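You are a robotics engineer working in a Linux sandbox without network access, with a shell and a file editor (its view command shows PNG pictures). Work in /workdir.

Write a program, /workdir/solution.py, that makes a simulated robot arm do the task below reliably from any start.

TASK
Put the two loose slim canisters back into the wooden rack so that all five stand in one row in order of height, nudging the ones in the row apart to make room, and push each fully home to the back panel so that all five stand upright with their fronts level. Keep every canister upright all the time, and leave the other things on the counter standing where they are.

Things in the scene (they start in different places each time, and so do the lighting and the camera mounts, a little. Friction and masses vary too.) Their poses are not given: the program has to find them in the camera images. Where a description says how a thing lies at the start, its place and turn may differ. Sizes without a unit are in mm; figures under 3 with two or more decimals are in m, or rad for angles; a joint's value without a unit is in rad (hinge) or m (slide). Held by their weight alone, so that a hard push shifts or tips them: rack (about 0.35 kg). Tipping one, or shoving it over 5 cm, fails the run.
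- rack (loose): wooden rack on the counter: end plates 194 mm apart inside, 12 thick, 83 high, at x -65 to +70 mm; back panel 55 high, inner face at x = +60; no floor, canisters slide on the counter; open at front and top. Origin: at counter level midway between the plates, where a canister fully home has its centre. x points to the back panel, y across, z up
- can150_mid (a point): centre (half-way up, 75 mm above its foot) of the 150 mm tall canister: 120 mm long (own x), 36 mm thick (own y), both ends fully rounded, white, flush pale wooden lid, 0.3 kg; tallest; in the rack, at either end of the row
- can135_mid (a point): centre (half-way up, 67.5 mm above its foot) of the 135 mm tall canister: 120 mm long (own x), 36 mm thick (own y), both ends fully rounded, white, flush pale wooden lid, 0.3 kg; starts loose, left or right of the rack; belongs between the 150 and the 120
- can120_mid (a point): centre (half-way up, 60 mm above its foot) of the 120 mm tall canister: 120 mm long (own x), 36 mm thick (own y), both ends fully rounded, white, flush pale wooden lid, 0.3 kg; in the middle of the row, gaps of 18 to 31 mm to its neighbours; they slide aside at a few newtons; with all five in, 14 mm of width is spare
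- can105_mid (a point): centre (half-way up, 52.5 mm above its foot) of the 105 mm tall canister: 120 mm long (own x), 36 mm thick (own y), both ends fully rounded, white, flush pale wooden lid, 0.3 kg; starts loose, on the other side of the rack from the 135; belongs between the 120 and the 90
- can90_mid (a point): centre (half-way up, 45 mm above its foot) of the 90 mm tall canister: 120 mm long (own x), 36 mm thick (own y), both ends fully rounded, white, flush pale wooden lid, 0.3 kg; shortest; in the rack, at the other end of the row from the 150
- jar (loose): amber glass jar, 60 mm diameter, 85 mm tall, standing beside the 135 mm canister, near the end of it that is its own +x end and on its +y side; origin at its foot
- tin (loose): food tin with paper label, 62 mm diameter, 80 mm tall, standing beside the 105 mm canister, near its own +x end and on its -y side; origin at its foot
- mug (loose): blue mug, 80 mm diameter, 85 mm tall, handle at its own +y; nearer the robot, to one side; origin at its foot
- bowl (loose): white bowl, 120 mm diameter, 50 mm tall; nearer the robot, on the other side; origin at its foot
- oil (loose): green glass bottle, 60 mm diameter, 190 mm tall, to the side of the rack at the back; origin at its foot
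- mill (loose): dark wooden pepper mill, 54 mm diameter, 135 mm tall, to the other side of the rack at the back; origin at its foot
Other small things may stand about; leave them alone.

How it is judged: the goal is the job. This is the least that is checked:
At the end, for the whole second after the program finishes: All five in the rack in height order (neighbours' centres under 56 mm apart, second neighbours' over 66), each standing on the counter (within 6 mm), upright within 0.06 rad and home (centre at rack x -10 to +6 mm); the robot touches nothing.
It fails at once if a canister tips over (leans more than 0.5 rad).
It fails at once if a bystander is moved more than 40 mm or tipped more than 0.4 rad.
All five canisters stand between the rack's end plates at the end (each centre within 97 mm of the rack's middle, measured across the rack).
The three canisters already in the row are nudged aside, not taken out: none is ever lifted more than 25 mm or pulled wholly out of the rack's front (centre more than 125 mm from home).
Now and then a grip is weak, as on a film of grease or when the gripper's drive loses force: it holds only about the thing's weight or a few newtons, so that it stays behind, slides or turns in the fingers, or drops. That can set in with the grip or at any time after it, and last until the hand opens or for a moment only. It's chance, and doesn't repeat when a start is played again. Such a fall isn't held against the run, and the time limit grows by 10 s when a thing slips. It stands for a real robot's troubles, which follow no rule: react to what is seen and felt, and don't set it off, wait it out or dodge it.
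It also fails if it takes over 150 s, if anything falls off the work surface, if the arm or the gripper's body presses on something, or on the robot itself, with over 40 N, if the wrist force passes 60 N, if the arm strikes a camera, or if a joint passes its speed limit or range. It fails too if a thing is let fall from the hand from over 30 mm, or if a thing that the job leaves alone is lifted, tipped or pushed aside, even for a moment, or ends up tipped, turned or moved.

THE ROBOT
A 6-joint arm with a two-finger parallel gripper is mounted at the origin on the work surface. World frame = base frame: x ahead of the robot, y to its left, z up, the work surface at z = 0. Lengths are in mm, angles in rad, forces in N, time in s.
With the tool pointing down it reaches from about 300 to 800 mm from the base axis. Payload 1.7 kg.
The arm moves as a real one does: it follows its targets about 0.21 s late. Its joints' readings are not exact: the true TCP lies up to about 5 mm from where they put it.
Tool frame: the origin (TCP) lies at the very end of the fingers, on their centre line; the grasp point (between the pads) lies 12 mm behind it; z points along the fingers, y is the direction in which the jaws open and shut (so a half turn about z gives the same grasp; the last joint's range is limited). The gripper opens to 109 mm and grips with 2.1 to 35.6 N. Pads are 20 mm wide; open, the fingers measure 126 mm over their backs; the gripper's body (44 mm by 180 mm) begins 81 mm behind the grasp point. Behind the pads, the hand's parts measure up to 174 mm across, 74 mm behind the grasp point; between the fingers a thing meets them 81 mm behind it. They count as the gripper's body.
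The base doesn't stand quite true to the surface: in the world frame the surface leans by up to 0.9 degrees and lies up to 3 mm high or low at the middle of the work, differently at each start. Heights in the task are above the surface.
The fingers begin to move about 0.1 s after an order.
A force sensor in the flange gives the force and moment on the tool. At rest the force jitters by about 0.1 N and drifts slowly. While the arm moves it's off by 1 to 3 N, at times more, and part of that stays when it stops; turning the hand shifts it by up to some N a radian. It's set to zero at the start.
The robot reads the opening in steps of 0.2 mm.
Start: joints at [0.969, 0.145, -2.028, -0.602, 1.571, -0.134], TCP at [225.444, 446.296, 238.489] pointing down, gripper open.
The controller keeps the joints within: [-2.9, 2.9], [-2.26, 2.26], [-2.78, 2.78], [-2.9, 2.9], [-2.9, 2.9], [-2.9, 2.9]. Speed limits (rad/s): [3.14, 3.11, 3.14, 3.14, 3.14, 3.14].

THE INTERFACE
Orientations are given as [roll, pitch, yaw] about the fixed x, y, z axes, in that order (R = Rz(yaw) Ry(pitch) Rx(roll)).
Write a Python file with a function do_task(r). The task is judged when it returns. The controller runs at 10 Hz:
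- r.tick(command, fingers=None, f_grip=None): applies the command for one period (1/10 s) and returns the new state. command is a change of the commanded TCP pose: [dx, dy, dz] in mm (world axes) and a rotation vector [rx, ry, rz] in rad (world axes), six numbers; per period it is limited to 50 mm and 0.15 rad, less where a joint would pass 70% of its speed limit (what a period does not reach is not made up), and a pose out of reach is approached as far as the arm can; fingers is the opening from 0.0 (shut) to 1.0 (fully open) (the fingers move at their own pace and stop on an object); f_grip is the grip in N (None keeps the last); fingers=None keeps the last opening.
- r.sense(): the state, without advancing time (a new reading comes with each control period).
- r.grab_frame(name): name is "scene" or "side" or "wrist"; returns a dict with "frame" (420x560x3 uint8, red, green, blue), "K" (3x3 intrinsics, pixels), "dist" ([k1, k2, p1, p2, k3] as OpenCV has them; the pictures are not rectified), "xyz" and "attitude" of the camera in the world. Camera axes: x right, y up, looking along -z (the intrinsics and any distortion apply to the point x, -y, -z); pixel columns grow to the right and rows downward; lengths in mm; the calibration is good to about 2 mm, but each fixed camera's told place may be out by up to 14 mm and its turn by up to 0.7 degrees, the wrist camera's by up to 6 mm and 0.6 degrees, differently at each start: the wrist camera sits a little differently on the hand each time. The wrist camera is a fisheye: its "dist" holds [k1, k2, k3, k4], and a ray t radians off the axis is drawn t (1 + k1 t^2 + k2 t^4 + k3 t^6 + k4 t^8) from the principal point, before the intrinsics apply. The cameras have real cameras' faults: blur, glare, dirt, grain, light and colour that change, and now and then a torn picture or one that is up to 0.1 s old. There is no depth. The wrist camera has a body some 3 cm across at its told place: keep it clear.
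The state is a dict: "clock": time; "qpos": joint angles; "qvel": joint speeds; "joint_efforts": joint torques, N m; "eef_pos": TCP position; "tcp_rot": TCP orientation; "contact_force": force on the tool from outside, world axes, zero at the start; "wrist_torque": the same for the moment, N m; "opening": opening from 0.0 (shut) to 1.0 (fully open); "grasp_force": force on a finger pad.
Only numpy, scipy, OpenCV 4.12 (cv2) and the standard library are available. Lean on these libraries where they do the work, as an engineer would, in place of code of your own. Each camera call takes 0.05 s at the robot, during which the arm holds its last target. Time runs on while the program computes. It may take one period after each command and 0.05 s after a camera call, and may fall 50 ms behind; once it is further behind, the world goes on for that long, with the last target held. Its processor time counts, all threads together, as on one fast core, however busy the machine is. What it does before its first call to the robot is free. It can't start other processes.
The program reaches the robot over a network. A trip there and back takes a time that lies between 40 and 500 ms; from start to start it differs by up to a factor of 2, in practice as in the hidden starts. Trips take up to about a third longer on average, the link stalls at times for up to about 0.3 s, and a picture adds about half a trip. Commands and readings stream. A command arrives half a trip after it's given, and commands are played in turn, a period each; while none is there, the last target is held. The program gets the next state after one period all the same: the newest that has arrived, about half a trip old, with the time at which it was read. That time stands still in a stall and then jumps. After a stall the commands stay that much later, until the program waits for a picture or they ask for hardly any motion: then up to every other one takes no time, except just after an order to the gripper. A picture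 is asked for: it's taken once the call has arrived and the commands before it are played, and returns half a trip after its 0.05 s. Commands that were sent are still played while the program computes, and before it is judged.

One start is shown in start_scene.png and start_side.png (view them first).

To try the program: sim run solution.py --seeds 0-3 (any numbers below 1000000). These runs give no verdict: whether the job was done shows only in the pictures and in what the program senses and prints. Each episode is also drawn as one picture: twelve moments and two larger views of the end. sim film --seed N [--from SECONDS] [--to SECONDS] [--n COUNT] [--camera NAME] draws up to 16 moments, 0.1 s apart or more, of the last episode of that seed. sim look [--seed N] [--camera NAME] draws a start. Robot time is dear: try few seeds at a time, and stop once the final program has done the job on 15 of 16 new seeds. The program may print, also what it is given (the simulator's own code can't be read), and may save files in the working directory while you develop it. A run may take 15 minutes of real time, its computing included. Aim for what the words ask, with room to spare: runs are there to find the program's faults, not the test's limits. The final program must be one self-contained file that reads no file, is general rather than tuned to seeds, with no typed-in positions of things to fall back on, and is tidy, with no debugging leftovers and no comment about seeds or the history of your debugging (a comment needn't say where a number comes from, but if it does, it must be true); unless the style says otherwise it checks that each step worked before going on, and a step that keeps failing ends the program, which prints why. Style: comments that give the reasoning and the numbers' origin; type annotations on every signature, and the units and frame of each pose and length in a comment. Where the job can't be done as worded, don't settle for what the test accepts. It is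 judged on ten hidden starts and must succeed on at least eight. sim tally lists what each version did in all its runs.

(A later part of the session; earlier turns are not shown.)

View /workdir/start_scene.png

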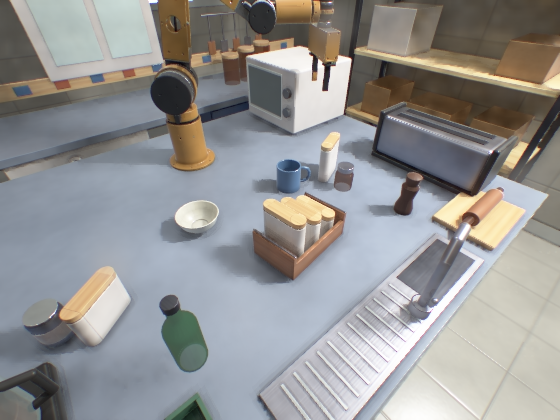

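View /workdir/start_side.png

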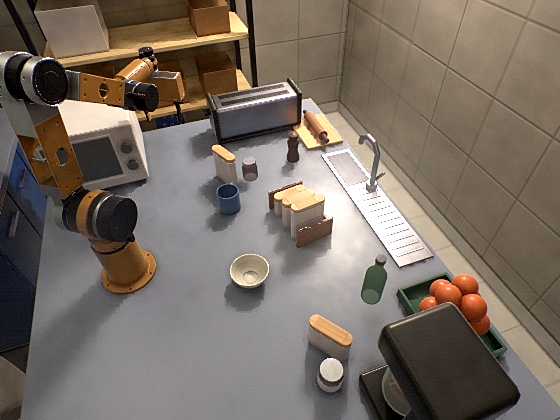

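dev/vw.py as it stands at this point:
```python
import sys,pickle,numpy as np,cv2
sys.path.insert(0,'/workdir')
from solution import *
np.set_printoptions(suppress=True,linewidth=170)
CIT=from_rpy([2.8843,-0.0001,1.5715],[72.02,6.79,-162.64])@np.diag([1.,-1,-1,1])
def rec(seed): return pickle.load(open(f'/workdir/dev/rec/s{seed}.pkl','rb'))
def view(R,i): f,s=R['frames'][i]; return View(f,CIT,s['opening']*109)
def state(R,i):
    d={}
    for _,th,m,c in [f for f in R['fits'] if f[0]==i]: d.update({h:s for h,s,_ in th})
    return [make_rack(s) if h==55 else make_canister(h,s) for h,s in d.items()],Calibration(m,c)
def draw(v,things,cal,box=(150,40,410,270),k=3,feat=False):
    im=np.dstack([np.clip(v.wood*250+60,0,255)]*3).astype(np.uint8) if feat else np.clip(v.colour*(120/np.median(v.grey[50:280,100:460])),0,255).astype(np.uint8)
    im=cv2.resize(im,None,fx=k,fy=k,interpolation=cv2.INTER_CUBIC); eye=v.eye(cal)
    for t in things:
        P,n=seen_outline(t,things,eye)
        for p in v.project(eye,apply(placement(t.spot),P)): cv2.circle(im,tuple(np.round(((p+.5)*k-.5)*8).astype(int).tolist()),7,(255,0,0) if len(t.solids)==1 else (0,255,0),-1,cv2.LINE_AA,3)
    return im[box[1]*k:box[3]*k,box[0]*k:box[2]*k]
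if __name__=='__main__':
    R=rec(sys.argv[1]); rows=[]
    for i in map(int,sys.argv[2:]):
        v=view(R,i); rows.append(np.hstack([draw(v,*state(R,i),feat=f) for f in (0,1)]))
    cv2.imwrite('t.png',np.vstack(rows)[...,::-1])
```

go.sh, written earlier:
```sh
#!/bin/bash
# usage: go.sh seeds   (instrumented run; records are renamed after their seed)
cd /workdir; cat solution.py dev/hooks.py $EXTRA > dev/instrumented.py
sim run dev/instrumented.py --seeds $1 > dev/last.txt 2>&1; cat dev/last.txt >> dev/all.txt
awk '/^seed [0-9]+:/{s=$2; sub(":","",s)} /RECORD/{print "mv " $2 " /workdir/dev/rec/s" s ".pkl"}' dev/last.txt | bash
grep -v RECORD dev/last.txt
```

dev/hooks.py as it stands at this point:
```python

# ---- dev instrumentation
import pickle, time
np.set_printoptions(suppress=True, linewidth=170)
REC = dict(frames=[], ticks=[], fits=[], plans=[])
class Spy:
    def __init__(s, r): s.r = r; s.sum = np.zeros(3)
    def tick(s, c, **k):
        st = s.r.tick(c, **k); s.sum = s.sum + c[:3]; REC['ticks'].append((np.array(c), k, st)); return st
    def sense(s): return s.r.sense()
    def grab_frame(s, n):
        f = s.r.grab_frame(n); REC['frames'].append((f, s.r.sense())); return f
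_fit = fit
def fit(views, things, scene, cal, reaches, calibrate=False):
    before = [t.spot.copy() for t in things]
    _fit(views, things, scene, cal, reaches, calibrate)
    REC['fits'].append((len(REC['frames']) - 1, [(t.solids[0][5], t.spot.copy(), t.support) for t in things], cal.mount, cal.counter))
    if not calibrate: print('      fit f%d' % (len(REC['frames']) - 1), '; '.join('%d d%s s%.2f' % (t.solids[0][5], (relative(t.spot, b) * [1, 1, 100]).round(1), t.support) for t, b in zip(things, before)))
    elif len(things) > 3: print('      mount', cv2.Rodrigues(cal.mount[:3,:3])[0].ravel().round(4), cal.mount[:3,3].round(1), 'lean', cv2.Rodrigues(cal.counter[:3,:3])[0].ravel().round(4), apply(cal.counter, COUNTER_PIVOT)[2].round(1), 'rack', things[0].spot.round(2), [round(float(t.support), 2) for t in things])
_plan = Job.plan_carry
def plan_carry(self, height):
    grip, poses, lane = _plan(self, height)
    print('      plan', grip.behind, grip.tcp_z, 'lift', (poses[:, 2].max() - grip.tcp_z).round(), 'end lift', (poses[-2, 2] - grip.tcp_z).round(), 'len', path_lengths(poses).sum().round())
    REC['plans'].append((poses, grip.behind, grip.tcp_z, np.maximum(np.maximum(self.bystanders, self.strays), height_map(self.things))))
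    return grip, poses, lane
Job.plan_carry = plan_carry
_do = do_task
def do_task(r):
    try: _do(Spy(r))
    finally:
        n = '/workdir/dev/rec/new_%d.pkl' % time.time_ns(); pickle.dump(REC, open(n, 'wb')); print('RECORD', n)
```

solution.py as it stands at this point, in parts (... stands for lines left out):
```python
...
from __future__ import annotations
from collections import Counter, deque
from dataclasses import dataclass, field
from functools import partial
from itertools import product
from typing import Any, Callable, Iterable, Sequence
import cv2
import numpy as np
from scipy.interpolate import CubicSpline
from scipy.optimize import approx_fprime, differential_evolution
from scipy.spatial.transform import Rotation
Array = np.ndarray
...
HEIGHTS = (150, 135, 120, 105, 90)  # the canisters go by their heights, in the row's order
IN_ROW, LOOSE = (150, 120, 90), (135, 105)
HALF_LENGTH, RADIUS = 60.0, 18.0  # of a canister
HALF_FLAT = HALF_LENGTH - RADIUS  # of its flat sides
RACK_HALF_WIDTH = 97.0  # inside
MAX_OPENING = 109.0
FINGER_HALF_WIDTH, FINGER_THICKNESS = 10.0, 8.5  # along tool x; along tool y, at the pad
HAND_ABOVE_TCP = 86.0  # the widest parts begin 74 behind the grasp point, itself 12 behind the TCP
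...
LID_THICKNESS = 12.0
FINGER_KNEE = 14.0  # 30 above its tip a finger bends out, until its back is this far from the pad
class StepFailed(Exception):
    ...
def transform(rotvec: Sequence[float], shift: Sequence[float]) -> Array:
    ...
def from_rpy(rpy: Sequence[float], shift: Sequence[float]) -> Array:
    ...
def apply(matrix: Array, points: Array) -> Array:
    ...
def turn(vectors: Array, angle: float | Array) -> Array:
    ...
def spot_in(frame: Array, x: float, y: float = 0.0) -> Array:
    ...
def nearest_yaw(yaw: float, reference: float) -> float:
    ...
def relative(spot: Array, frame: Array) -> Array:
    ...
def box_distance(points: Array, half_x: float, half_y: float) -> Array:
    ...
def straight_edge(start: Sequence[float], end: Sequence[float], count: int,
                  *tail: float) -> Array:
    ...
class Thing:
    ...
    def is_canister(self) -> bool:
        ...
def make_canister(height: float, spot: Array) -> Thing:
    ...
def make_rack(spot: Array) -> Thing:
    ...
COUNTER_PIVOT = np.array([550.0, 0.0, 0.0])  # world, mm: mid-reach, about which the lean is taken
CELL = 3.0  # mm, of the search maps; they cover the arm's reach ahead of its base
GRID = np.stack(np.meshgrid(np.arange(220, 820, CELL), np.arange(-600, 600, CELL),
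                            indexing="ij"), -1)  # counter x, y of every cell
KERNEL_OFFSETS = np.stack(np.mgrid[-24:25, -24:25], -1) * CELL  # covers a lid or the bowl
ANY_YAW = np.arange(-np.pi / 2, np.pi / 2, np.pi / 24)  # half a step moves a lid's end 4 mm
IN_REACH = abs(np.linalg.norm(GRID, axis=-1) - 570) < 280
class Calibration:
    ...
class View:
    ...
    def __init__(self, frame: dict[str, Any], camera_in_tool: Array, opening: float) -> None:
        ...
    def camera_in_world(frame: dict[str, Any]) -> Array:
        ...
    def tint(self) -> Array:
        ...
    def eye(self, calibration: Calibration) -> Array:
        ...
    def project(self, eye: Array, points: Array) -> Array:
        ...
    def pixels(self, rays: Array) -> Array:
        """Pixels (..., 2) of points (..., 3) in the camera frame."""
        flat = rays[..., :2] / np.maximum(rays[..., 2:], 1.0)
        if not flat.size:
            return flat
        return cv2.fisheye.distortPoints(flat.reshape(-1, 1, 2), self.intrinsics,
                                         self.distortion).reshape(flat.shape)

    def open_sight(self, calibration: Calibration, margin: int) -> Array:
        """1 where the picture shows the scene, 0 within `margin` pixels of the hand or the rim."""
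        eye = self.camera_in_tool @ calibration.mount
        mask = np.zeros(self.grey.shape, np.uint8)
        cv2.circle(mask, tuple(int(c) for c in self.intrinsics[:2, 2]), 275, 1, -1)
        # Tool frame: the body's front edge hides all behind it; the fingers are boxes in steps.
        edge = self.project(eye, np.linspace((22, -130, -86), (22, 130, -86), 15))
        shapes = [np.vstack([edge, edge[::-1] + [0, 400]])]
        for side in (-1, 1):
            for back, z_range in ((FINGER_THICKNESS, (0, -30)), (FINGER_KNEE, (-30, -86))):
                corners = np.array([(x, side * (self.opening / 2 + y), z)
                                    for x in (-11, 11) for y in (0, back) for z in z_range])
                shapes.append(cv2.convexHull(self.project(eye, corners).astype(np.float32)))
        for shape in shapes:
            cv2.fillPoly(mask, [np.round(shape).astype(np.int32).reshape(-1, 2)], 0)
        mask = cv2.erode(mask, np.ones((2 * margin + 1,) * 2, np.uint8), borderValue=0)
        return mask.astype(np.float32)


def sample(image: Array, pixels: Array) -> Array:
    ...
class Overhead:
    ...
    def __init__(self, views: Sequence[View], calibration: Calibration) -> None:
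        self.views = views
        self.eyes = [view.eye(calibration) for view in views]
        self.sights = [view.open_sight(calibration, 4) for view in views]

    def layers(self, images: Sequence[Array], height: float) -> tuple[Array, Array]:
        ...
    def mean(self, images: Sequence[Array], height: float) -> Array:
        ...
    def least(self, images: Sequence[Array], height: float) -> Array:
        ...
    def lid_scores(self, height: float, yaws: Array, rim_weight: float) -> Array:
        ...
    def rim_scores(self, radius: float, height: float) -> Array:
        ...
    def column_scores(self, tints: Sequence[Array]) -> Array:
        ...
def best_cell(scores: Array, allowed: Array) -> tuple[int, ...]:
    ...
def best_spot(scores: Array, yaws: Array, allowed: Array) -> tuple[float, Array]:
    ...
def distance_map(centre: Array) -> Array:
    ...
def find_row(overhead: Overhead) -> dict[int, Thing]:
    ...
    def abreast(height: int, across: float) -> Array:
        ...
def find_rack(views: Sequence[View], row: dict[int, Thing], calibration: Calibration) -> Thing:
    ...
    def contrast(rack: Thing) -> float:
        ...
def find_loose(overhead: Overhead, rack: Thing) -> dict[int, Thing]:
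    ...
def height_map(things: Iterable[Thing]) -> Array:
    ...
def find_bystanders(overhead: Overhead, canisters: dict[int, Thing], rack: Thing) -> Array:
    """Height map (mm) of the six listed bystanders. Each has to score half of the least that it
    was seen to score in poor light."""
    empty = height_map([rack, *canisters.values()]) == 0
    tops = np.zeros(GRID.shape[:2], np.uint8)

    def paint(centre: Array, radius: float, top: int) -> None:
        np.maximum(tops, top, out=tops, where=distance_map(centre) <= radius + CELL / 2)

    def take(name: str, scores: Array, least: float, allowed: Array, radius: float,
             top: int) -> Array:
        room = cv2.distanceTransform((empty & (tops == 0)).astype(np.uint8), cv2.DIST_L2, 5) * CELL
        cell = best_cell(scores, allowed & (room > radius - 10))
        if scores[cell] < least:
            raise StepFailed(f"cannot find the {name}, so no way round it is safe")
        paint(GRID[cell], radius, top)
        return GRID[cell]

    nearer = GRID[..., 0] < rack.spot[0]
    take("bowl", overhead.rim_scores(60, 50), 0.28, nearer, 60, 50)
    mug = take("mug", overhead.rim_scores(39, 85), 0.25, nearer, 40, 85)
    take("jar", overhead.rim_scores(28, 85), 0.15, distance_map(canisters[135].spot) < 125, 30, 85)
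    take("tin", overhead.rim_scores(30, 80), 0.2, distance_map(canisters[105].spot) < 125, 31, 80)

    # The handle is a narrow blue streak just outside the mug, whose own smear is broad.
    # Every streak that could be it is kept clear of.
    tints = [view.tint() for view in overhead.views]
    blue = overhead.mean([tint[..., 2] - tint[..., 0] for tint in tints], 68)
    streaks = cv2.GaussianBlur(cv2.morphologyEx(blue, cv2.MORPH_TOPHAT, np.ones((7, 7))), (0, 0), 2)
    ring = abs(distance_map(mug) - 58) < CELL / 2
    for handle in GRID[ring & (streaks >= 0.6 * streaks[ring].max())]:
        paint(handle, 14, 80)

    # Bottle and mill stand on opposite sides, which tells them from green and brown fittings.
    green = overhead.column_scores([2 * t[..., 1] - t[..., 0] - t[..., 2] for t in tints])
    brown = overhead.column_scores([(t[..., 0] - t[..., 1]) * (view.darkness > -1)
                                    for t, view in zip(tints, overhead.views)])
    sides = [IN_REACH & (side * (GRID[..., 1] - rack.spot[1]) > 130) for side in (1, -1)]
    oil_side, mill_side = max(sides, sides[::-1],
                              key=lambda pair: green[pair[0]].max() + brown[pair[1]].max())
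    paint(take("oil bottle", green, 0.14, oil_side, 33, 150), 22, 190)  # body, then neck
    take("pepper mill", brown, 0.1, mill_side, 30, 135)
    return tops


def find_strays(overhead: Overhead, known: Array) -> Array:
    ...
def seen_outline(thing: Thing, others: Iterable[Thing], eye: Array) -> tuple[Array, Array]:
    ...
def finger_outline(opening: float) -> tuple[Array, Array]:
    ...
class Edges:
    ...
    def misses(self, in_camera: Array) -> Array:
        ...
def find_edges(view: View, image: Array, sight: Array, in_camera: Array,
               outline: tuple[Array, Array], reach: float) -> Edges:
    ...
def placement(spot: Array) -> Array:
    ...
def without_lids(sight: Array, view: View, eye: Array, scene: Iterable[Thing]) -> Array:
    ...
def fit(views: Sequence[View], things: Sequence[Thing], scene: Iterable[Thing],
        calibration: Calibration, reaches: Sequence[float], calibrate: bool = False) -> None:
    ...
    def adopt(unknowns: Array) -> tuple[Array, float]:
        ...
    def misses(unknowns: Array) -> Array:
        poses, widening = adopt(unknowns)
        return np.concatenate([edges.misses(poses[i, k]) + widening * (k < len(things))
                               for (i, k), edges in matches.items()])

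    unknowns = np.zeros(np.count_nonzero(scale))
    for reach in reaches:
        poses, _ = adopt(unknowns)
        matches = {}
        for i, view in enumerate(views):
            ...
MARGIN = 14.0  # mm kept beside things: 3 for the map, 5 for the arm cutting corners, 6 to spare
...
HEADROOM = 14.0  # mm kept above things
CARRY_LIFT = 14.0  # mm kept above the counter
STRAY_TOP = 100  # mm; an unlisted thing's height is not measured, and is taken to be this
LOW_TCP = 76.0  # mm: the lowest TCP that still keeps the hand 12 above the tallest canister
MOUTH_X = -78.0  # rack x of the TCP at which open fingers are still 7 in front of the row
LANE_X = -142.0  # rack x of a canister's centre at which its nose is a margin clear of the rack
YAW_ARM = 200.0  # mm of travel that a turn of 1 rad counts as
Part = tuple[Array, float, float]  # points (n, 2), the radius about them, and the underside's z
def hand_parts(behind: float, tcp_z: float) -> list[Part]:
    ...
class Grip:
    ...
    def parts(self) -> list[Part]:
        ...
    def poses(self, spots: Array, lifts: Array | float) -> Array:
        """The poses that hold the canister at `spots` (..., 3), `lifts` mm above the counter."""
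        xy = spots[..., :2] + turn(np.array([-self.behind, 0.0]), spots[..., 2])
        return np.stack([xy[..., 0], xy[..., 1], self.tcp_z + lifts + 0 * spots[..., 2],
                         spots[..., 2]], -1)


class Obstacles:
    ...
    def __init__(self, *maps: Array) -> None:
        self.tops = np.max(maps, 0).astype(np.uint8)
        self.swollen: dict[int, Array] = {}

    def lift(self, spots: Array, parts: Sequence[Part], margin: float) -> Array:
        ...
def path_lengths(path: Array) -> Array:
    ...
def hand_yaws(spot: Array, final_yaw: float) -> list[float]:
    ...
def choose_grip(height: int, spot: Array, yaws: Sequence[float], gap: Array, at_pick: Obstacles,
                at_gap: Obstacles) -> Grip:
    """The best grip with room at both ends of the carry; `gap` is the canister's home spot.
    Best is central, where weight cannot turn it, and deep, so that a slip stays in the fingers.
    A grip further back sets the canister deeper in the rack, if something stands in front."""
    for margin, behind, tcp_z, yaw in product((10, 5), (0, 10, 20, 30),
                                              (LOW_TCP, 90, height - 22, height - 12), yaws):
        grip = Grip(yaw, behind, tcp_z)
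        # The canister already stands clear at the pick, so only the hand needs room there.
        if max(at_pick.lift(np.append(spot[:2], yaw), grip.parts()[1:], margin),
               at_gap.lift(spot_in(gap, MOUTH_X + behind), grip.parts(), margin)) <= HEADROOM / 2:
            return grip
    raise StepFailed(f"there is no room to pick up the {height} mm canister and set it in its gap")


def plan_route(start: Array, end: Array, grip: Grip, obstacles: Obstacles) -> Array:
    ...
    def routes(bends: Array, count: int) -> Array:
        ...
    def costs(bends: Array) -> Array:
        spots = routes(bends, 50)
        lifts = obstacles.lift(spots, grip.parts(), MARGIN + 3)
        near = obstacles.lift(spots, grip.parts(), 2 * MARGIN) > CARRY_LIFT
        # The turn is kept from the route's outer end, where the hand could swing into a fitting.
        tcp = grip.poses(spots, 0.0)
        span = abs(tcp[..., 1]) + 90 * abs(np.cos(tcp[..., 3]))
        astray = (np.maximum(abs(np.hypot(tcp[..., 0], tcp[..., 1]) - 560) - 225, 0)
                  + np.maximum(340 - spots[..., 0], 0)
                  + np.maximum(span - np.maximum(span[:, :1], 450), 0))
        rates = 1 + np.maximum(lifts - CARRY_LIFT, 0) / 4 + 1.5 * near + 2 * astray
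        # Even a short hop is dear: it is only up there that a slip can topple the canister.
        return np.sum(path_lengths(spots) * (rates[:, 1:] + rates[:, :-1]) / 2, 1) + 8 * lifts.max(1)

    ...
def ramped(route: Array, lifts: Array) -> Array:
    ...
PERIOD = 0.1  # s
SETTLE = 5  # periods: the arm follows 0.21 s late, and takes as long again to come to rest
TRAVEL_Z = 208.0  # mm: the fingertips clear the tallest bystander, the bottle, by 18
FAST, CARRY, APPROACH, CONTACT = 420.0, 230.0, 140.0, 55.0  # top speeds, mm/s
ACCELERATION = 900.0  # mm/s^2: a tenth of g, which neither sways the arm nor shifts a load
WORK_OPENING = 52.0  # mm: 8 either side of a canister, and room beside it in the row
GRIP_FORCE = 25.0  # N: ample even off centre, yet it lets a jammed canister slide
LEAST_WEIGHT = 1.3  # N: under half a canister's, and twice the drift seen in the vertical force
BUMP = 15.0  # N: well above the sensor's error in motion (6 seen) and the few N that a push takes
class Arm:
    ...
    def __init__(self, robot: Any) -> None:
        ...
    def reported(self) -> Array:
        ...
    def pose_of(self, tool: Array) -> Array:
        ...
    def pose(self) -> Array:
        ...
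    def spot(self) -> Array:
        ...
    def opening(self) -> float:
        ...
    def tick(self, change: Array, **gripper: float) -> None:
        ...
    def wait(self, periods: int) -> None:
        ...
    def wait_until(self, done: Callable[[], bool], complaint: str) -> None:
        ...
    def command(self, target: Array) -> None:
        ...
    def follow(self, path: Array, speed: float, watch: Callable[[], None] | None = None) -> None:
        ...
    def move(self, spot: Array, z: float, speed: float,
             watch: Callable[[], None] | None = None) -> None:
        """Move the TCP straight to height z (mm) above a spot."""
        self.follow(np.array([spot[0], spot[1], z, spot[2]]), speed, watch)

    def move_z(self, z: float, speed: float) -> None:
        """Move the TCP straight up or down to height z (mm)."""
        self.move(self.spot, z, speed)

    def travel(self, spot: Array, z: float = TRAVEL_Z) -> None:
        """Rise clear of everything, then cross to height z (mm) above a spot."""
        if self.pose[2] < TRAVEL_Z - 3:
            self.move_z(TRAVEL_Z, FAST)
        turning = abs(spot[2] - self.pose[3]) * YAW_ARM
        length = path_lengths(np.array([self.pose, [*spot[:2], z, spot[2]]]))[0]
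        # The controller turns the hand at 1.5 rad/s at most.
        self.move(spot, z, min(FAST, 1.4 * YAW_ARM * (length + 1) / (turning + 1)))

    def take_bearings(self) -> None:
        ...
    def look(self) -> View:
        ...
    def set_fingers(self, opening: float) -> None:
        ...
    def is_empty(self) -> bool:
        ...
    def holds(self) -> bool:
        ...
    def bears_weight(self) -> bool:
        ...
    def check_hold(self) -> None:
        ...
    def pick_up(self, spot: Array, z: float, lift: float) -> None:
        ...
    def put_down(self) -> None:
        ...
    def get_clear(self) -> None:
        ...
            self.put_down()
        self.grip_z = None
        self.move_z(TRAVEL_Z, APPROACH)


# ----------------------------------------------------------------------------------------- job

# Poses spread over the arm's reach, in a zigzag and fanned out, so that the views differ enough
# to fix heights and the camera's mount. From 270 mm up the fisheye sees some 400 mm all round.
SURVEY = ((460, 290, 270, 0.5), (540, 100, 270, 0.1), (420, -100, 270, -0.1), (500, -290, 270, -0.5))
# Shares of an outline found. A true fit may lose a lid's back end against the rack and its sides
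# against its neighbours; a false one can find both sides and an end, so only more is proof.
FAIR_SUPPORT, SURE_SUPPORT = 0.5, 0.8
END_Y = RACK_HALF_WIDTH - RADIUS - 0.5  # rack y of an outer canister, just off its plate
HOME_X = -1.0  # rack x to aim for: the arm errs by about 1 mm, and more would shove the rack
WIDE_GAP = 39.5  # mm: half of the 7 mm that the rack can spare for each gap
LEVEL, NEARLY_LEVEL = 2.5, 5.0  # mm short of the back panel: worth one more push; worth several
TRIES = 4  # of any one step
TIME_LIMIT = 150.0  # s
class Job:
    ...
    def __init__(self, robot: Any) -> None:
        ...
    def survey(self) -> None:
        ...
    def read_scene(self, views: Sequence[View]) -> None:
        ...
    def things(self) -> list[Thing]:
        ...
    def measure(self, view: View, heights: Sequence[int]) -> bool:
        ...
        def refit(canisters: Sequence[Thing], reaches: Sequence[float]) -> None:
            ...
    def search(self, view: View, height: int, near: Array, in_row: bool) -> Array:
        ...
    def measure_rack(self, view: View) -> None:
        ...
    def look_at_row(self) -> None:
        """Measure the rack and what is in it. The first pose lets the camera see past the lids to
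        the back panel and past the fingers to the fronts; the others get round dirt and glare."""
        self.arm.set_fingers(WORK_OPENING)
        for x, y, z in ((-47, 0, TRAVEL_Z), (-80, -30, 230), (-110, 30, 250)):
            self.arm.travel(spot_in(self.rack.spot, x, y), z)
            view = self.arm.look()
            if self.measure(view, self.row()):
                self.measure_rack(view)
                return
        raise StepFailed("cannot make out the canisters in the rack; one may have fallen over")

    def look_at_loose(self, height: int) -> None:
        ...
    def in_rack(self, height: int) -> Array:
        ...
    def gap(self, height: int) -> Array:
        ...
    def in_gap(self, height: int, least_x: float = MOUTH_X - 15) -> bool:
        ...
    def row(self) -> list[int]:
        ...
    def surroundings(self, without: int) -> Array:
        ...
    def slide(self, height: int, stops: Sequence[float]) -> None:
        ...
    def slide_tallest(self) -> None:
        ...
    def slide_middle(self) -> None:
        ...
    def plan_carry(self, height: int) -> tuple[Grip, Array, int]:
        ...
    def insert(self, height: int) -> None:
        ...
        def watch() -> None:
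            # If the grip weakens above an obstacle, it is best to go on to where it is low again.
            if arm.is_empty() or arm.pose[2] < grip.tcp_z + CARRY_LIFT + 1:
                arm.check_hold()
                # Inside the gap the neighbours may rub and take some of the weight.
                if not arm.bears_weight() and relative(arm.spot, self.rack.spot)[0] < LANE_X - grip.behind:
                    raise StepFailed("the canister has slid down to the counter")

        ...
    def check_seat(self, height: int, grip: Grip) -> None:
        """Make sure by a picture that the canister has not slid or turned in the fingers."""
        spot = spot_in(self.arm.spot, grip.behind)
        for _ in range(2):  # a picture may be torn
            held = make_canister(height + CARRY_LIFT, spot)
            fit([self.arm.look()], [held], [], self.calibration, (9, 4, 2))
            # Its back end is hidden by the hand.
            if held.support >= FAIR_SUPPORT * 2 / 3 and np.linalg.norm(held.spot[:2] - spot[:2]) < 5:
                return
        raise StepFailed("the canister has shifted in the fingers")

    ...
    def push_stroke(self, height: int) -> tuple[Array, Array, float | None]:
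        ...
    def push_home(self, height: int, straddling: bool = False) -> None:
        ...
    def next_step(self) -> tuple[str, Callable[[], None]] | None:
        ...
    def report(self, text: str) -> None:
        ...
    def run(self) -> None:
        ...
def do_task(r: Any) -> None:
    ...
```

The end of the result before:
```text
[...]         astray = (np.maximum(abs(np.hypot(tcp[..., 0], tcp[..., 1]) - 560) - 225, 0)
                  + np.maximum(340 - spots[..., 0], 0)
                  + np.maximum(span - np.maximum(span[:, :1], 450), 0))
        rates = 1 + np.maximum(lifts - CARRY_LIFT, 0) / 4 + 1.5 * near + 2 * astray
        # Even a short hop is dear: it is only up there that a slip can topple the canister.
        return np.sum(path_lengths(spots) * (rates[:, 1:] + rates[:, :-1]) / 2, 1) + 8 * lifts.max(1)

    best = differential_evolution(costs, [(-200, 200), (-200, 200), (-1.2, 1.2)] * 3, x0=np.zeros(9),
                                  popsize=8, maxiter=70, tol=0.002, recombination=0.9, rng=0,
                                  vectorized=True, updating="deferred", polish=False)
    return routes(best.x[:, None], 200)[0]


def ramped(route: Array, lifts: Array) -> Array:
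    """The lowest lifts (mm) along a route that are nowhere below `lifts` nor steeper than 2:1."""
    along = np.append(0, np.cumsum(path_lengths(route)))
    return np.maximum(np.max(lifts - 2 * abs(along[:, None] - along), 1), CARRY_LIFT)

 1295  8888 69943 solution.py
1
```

```bash
cd /workdir/dev; cat > tx.py <<'E'
from vw import *
R=rec(16); cal=state(R,5)[1]
ims=[]
for i in (3,4,1,2):
    v=view(R,i); im=R['frames'][i][0]['frame'].copy(); im=cv2.resize(im,None,fx=2,fy=2); eye=v.eye(cal)
    sgn=-1 if i>2 else 1
    for z,c in ((0,(255,0,0)),(160,(255,255,0)),(300,(0,255,255))):
        P=np.array([(x,sgn*540,z) for x in range(400,801,20)],float)
        for k,p in enumerate(v.project(eye,P)): cv2.circle(im,tuple((p*2).astype(int).tolist()),4 if k%5==0 else 2,c,-1)
    ims.append(im[:660,560:] if i>2 else im[:660,:560])
cv2.imwrite('t.png',np.vstack([np.hstack(ims[:2]),np.hstack(ims[2:])])[...,::-1])
E
python3 tx.py
```

View /workdir/dev/t.png

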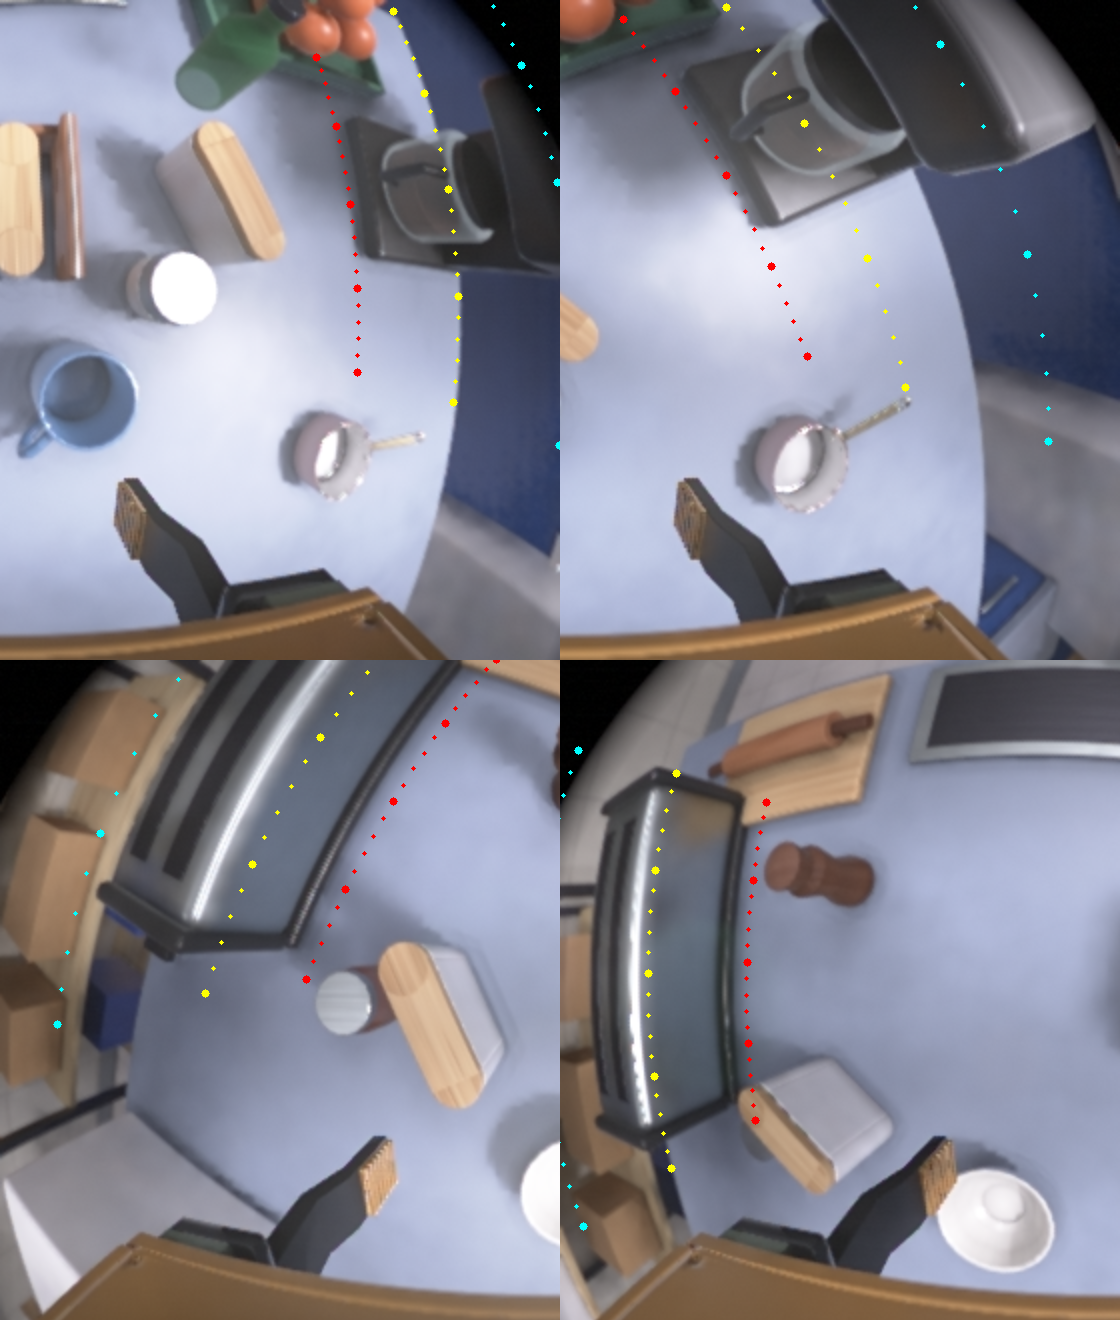

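```bash
cd /workdir; python3 - <<'E'
s=open('solution.py').read()
def rep(a,b,n=1):
    global s
    assert s.count(a)==n,(s.count(a),a)
    s=s.replace(a,b)
rep('''    def travel(self, spot: Array, z: float = TRAVEL_Z) -> None:
        """Rise clear of everything, then cross to height z (mm) above a spot."""
        if self.pose[2] < TRAVEL_Z - 3:
            self.move_z(TRAVEL_Z, FAST)
''','''    def rise(self) -> None:
        """Go straight up until clear of everything."""
        if self.pose[2] < TRAVEL_Z - 3:
            self.move_z(TRAVEL_Z, FAST)

    def travel(self, spot: Array, z: float = TRAVEL_Z) -> None:
        """Rise, then cross to height z (mm) above a spot."""
        self.rise()
''')
rep('''        self.arm.set_fingers(WORK_OPENING)
        for x, y, z in ((-47, 0, TRAVEL_Z), (-80, -30, 230), (-110, 30, 250)):
''','''        self.arm.rise()
        self.arm.set_fingers(WORK_OPENING)
        for x, y, z in ((-47, 0, TRAVEL_Z), (-80, -30, 230), (-110, 30, 250)):  # TCP, rack frame
''')
rep('''            # Its back end is hidden by the hand.
            if held.support >= FAIR_SUPPORT * 2 / 3 and''','''            # The hand hides its back end, so two thirds is full support.
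            if held.support >= 0.45 and''')
rep('''def open_sight(self, calibration: Calibration, margin: int) -> Array:
        """1 where the picture shows the scene, 0 within `margin` pixels of the hand or the rim."""''','''def open_sight(self, calibration: Calibration) -> Array:
        """1 where the picture shows the scene, 0 within 4 pixels of the hand or the dark rim."""''')
rep('''        mask = cv2.erode(mask, np.ones((2 * margin + 1,) * 2, np.uint8), borderValue=0)
        return mask.astype(np.float32)''','''        return cv2.erode(mask, np.ones((9, 9)), borderValue=0).astype(np.float32)''')
rep("open_sight(calibration, 4)","open_sight(calibration)",2)
rep('''        # The turn is kept from the route's outer end, where the hand could swing into a fitting.
        tcp''','''        # Straying (mm) is being near the limits of the arm's reach, so near its base that the survey
        # saw little, or swinging the hand further out to the side than it starts, towards fittings.
        tcp''')
rep("Each has to score half of the least that it\n    was seen","Each has to score about half of the least\n    that it was seen")
rep('''        return np.stack([xy[..., 0], xy[..., 1], self.tcp_z + lifts + 0 * spots[..., 2],
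                         spots[..., 2]], -1)''','''        return np.stack(np.broadcast_arrays(xy[..., 0], xy[..., 1], self.tcp_z + lifts,
                                            spots[..., 2]), -1)''')
rep('''        self.tops = np.max(maps, 0).astype(np.uint8)
        self.swollen: dict[int, Array] = {}''','''        self.tops = np.max(maps, 0).astype(np.uint8)
        self.swollen: dict[int, Array] = {}  # the map, dilated by discs of so many cells across''')
rep("    for margin, behind, tcp_z, yaw in product(","    # Margins (mm) may be less than on the way, as the arm comes straight down here. At 30 mm\n    # behind the centre the pads are still on the flat; at 90 mm up they are over jar, tin and mug.\n    for margin, behind, tcp_z, yaw in product(")
rep('''# Poses spread over the arm's reach''','''# Poses (world frame) spread over the arm's reach''')
rep('''# Poses (world frame) spread over the arm's reach, in a zigzag and fanned out, so that the views differ enough
# to fix heights and the camera's mount. From 270 mm up the fisheye sees some 400 mm all round.''','''# Poses (world frame) spread over the arm's reach, in a zigzag and fanned out, so that the views
# differ enough to fix heights and the camera's mount, and overlap widely from this height.''')
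rep('''                if not arm.bears_weight() and relative(arm.spot, self.rack.spot)[0] < LANE_X - grip.behind:
''','''                outside = relative(arm.spot, self.rack.spot)[0] < LANE_X - grip.behind
                if outside and not arm.bears_weight():
''')
open('solution.py','w').write(s)
s=open('dev/hooks.py').read()
s=s.replace('''    try: _do(Spy(r))
    finally:
''','''    try: _do(Spy(r))
    finally:
''').replace("if not calibrate: print(","if not calibrate and (min(t.support for t in things) < .6 or max(np.abs(relative(t.spot, b)[:2]).max() for t, b in zip(things, before)) > 2.2): print(")
s=s.replace("_do = do_task","""_fb = find_bystanders
def find_bystanders(overhead, cans, rack):
    global best_cell
    keep = best_cell; sc = []
    def best_cell(scores, allowed):
        c = keep(scores, allowed); sc.append(round(float(scores[c]), 2)); return c
    try: return _fb(overhead, cans, rack)
    finally: best_cell = keep; print('      bystander scores', sc)
_do = do_task""")
open('dev/hooks.py','w').write(s)
E
cd dev; ./go.sh 100-107
```

```text
seed 100: ran (80.29 s, 1.97 s of it while the program computed)
  peaks (forces smoothed over 0.04 s; joint_speed as a share of its limit): {'wrist_N': 5.01, 'joint_speed': 0.27}
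  printed:
          mount [ 0.002  -0.0001 -0.0078] [ 0.2 -3.4 -1.4] lean [-0.0006  0.0028 -0.    ] 0.1 rack [568.38 -25.74  -0.2 ] [1.0, 0.95, 0.96, 1.0, 1.0, 1.0]
          bystander scores [0.75, 0.68, 0.49, 0.61, 0.56, 0.42]
     13.5 s: slide the 150 aside
     22.0 s: slide the 120 and the 90 aside
     32.8 s: put the 135 in
          plan 0 76.0 lift 64.0 end lift 14.0 len 563.0
          mount [ 0.002  -0.0001 -0.0078] [ 0.2 -3.4 -1.4] lean [-0.0006  0.0028 -0.    ] 0.1 rack [ 550.59 -101.22   -0.2 ] [1.0, 0.89, 0.9, 1.0]
     55.2 s: put the 105 in
          plan 0 76.0 lift 104.0 end lift 14.0 len 681.0
          mount [ 0.002  -0.0001 -0.0078] [ 0.2 -3.4 -1.4] lean [-0.0006  0.0028 -0.    ] 0.1 rack [ 550.64 -101.24   -0.2 ] [0.95, 0.89, 1.0, 0.9, 1.0]
     78.8 s: rack x, y (mm) of the 150: -2.2, -79.7; 135: 0.0, -39.7; 120: -1.1, -0.3; 105: -0.2, 41.3; 90: -1.2, 78.8
     78.8 s: done
seed 101: ran (84.96 s, 2.0 s of it while the program computed)
  peaks (forces smoothed over 0.04 s; joint_speed as a share of its limit): {'wrist_N': 5.65, 'joint_speed': 0.36}
  printed:
          mount [ 0.0015 -0.0035  0.0032] [ 0.2 -2.8  0.5] lean [-0.0068 -0.0114  0.    ] 0.6 rack [590.66   8.31   0.05] [0.96, 1.0, 1.0, 0.97, 1.0, 1.0]
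          bystander scores [0.84, 0.6, 0.62, 0.79, 0.47, 0.52]
     13.6 s: slide the 150 aside
     21.8 s: slide the 120 and the 90 aside
     32.5 s: put the 135 in
          plan 0 76.0 lift 21.0 end lift 14.0 len 686.0
          mount [ 0.0015 -0.0035  0.0032] [ 0.2 -2.8  0.5] lean [-0.0068 -0.0114  0.    ] 0.6 rack [592.46 -69.65   0.05] [1.0, 0.85, 1.0, 1.0]
     55.7 s: put the 105 in
          plan 0 76.0 lift 64.0 end lift 14.0 len 498.0
          mount [ 0.0015 -0.0035  0.0032] [ 0.2 -2.8  0.5] lean [-0.0068 -0.0114  0.    ] 0.6 rack [592.5  -69.69   0.05] [1.0, 0.81, 1.0, 1.0, 1.0]
     77.4 s: push the 90 home
          mount [ 0.0015 -0.0035  0.0032] [ 0.2 -2.8  0.5] lean [-0.0068 -0.0114  0.    ] 0.6 rack [592.49 -69.65   0.05] [1.0, 0.81, 1.0, 1.0, 1.0]
     83.4 s: rack x, y (mm) of the 150: -1.7, -79.0; 135: -0.8, -41.2; 120: -1.4, -0.3; 105: -0.9, 37.0; 90: -1.6, 78.0
     83.4 s: done
seed 102: ran (88.39 s, 2.18 s of it while the program computed)
  peaks (forces smoothed over 0.04 s; joint_speed as a share of its limit): {'wrist_N': 5.15, 'joint_speed': 0.55}
  printed:
          mount [ 0.0006 -0.0054 -0.0004] [ 1.7  3.8 -5.2] lean [ 0.0063  0.0009 -0.    ] -0.1 rack [620.95  83.62  -0.08] [0.82, 0.93, 0.99, 0.93, 0.67, 1.0]
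          bystander scores [0.57, 0.36, 0.56, 0.68, 0.21, 0.25]
     14.9 s: slide the 150 aside
     24.3 s: slide the 120 and the 90 aside
     35.6 s: put the 105 in
          plan 0 76.0 lift 14.0 end lift 14.0 len 572.0
          mount [ 0.0006 -0.0054 -0.0004] [ 1.7  3.8 -5.2] lean [ 0.0063  0.0009 -0.    ] -0.1 rack [625.95 161.15  -0.08] [1.0, 0.81, 0.67, 0.95]
     60.0 s: put the 135 in
          plan 0 76.0 lift 64.0 end lift 14.0 len 851.0
          mount [ 0.0006 -0.0054 -0.0004] [ 1.7  3.8 -5.2] lean [ 0.0063  0.0009 -0.    ] -0.1 rack [625.9  161.45  -0.08] [1.0, 0.79, 0.86, 0.71, 0.95]
     86.6 s: rack x, y (mm) of the 150: -1.6, 79.3; 135: -0.6, 41.2; 120: -1.1, 0.2; 105: 0.5, -36.9; 90: -1.8, -78.4
     86.6 s: done
seed 103: ran (89.56 s, 1.95 s of it while the program computed)
  peaks (forces smoothed over 0.04 s; joint_speed as a share of its limit): {'wrist_N': 5.76, 'joint_speed': 0.46}
  printed:
          mount [ 0.0041 -0.0008 -0.0048] [-2.7 -1.7 -1.9] lean [-0.0014 -0.0026  0.    ] -0.6 rack [646.53 -33.92   0.16] [0.93, 1.0, 1.0, 1.0, 0.67, 1.0]
          bystander scores [0.62, 0.39, 0.44, 0.56, 0.47, 0.42]
     14.6 s: slide the 150 aside
     23.9 s: slide the 120 and the 90 aside
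     35.4 s: put the 135 in
          plan 0 76.0 lift 14.0 end lift 14.0 len 269.0
          mount [ 0.0041 -0.0008 -0.0048] [-2.7 -1.7 -1.9] lean [-0.0014 -0.0026  0.    ] -0.6 rack [631.77  44.12   0.17] [1.0, 0.89, 0.95, 1.0]
     56.9 s: put the 105 in
          plan 0 76.0 lift 14.0 end lift 14.0 len 617.0
          mount [ 0.0041 -0.0008 -0.0048] [-2.7 -1.7 -1.9] lean [-0.0014 -0.0026  0.    ] -0.6 rack [631.75  44.13   0.17] [1.0, 0.89, 1.0, 0.9, 1.0]
     81.6 s: push the 90 home
          mount [ 0.0041 -0.0008 -0.0048] [-2.7 -1.7 -1.9] lean [-0.0014 -0.0026  0.    ] -0.6 rack [631.72  44.1    0.17] [1.0, 0.89, 1.0, 0.9, 1.0]
     87.9 s: rack x, y (mm) of the 150: -2.2, 79.4; 135: -0.4, 39.5; 120: -1.3, 0.1; 105: -0.5, -40.6; 90: -1.2, -78.1
     87.9 s: done
seed 104: ran (88.93 s, 2.14 s of it while the program computed)
  peaks (forces smoothed over 0.04 s; joint_speed as a share of its limit): {'wrist_N': 4.82, 'joint_speed': 0.25}
  printed:
          mount [ 0.0019 -0.0044 -0.0025] [ 2.2 -2.8 -0.2] lean [0.0058 0.0034 0.    ] 0.4 rack [648.01 -17.39  -0.16] [0.94, 0.99, 1.0, 0.95, 0.98, 1.0]
          bystander scores [0.62, 0.65, 0.53, 0.59, 0.46, 0.45]
     14.7 s: slide the 150 aside
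     24.0 s: slide the 120 and the 90 aside
     35.3 s: put the 135 in
          plan 0 76.0 lift 14.0 end lift 14.0 len 358.0
          mount [ 0.0019 -0.0044 -0.0025] [ 2.2 -2.8 -0.2] lean [0.0058 0.0034 0.    ] 0.4 rack [633.36 -93.95  -0.17] [0.96, 0.75, 1.0, 1.0]
     57.8 s: put the 105 in
          plan 0 76.0 lift 14.0 end lift 14.0 len 424.0
          fit f12 119 d[-2.9 -0.2  1.6] s0.67
          mount [ 0.0019 -0.0044 -0.0025] [ 2.2 -2.8 -0.2] lean [0.0058 0.0034 0.    ] 0.4 rack [633.34 -93.93  -0.17] [0.96, 0.79, 1.0, 1.0, 1.0]
     80.9 s: push the 90 home
          mount [ 0.0019 -0.0044 -0.0025] [ 2.2 -2.8 -0.2] lean [0.0058 0.0034 0.    ] 0.4 rack [633.34 -93.98  -0.17] [0.91, 0.79, 1.0, 0.86, 1.0]
     87.3 s: rack x, y (mm) of the 150: -2.0, -79.0; 135: 0.2, -39.9; 120: -0.8, -0.2; 105: -0.0, 40.9; 90: -0.6, 78.2
     87.3 s: done
seed 105: ran (87.23 s, 2.76 s of it while the program computed)
  peaks (forces smoothed over 0.04 s; joint_speed as a share of its limit): {'wrist_N': 4.19, 'joint_speed': 0.49}
  printed:
          mount [ 0.0045 -0.0011  0.008 ] [-4.7  1.6  0.1] lean [-0.0019  0.0008  0.    ] 3.9 rack [606.31 177.21   0.01] [0.89, 0.99, 0.95, 0.83, 1.0, 1.0]
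          bystander scores [0.62, 0.49, 0.49, 0.54, 0.33, 0.38]
     14.2 s: slide the 150 aside
     22.6 s: slide the 120 and the 90 aside
     33.5 s: put the 105 in
          fit f8 105 d[ 2.2 -1.9 -0.2] s1.00
          plan 0 76.0 lift 14.0 end lift 14.0 len 417.0
          mount [ 0.0045 -0.0011  0.008 ] [-4.7  1.6  0.1] lean [-0.0019  0.0008  0.    ] 3.9 rack [604.5  256.44   0.01] [1.0, 0.77, 0.64, 0.7]
          fit f10 90 d[-0.4  2.2 -0.4] s0.68
          fit f10 120 d[-0.2 -2.2 -0.4] s0.89
     55.4 s: put the 135 in
          plan 0 76.0 lift 14.0 end lift 14.0 len 679.0
          mount [ 0.0045 -0.0011  0.008 ] [-4.7  1.6  0.1] lean [-0.0019  0.0008  0.    ] 3.9 rack [604.5  256.39   0.01] [1.0, 0.73, 0.78, 0.62, 0.75]
          fit f13 90 d[-0.3  2.3 -0.3] s0.68
     79.3 s: push the 90 home
          mount [ 0.0045 -0.0011  0.008 ] [-4.7  1.6  0.1] lean [-0.0019  0.0008  0.    ] 3.9 rack [604.5  256.45   0.  ] [0.99, 0.66, 0.78, 0.65, 0.65]
          fit f14 105 d[-2.1  2.6  3.5] s0.77
          fit f14 90 d[-0.7  3.9  0.2] s0.93
     85.6 s: rack x, y (mm) of the 150: -1.5, 79.5; 135: -0.2, 41.6; 120: -0.6, 0.8; 105: 0.9, -42.3; 90: 1.8, -77.1
     85.6 s: done
seed 106: ran (85.44 s, 2.17 s of it while the program computed)
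  peaks (forces smoothed over 0.04 s; joint_speed as a share of its limit): {'wrist_N': 6.1, 'joint_speed': 0.43}
  printed:
          mount [-0.0006  0.0074 -0.0027] [-1.9 -0.2  1.3] lean [ 0.0068 -0.007   0.    ] 1.9 rack [692.24 -89.44  -0.01] [0.94, 0.94, 1.0, 1.0, 1.0, 1.0]
          bystander scores [0.67, 0.69, 0.63, 0.66, 0.4, 0.52]
     15.3 s: slide the 150 aside
     24.7 s: slide the 120 and the 90 aside
     36.7 s: put the 135 in
          plan 0 76.0 lift 14.0 end lift 14.0 len 213.0
          mount [-0.0006  0.0074 -0.0027] [-1.9 -0.2  1.3] lean [ 0.0068 -0.007   0.    ] 1.9 rack [ 689.68 -166.6    -0.01] [1.0, 0.83, 0.85, 1.0]
     58.4 s: put the 105 in
          plan 0 76.0 lift 14.0 end lift 14.0 len 612.0
          mount [-0.0006  0.0074 -0.0027] [-1.9 -0.2  1.3] lean [ 0.0068 -0.007   0.    ] 1.9 rack [ 689.68 -166.67   -0.01] [1.0, 0.83, 0.9, 0.72, 1.0]
     83.8 s: rack x, y (mm) of the 150: -0.9, -78.8; 135: -0.5, -41.0; 120: -0.1, -0.5; 105: -0.7, 37.3; 90: 0.7, 78.3
     83.8 s: done
seed 107: stopped at 70.94 s: the arm or the gripper's body pressed on something with over 40 N (gripper body/arm wrist3 on coffee_maker_c2) (70.94 s, 2.65 s of it while the program computed)
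  peaks (forces smoothed over 0.04 s; joint_speed as a share of its limit): {'wrist_N': 45.72, 'joint_speed': 0.24}
  printed:
          mount [-0.001   0.0042  0.0054] [-2.   0.6 -3.3] lean [-0.0043  0.0019  0.    ] 0.6 rack [594.6  -24.11   0.11] [0.97, 0.98, 0.95, 0.96, 1.0, 0.99]
          bystander scores [0.37, 0.42, 0.52, 0.59, 0.5, 0.58]
          fit f5 120 d[-4.  -0.2  0.2] s0.66
          fit f5 90 d[-3.8  1.5  0.8] s0.79
     15.6 s: slide the 150 aside
          fit f6 120 d[-3.9 -0.2  0.2] s0.66
          fit f6 90 d[-3.8  1.4  0.2] s0.73
     24.9 s: slide the 120 and the 90 aside
     36.5 s: put the 135 in
          plan 0 76.0 lift 14.0 end lift 14.0 len 533.0
          mount [-0.001   0.0042  0.0054] [-2.   0.6 -3.3] lean [-0.0043  0.0019  0.    ] 0.6 rack [ 600.25 -101.43    0.11] [1.0, 0.71, 0.8, 0.9]
     60.5 s: put the 105 in
          plan 0 76.0 lift 14.0 end lift 14.0 len 771.0
seed 100 drawn, picture: /workdir/pics/film_34_100.png
seed 101 drawn, picture: /workdir/pics/film_34_101.png
seed 102 drawn, picture: /workdir/pics/film_34_102.png
seed 103 drawn, picture: /workdir/pics/film_34_103.png
seed 104 drawn, picture: /workdir/pics/film_34_104.png
seed 105 drawn, picture: /workdir/pics/film_34_105.png
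seed 106 drawn, picture: /workdir/pics/film_34_106.png
seed 107 drawn, picture: /workdir/pics/film_34_107.png
8 run
```

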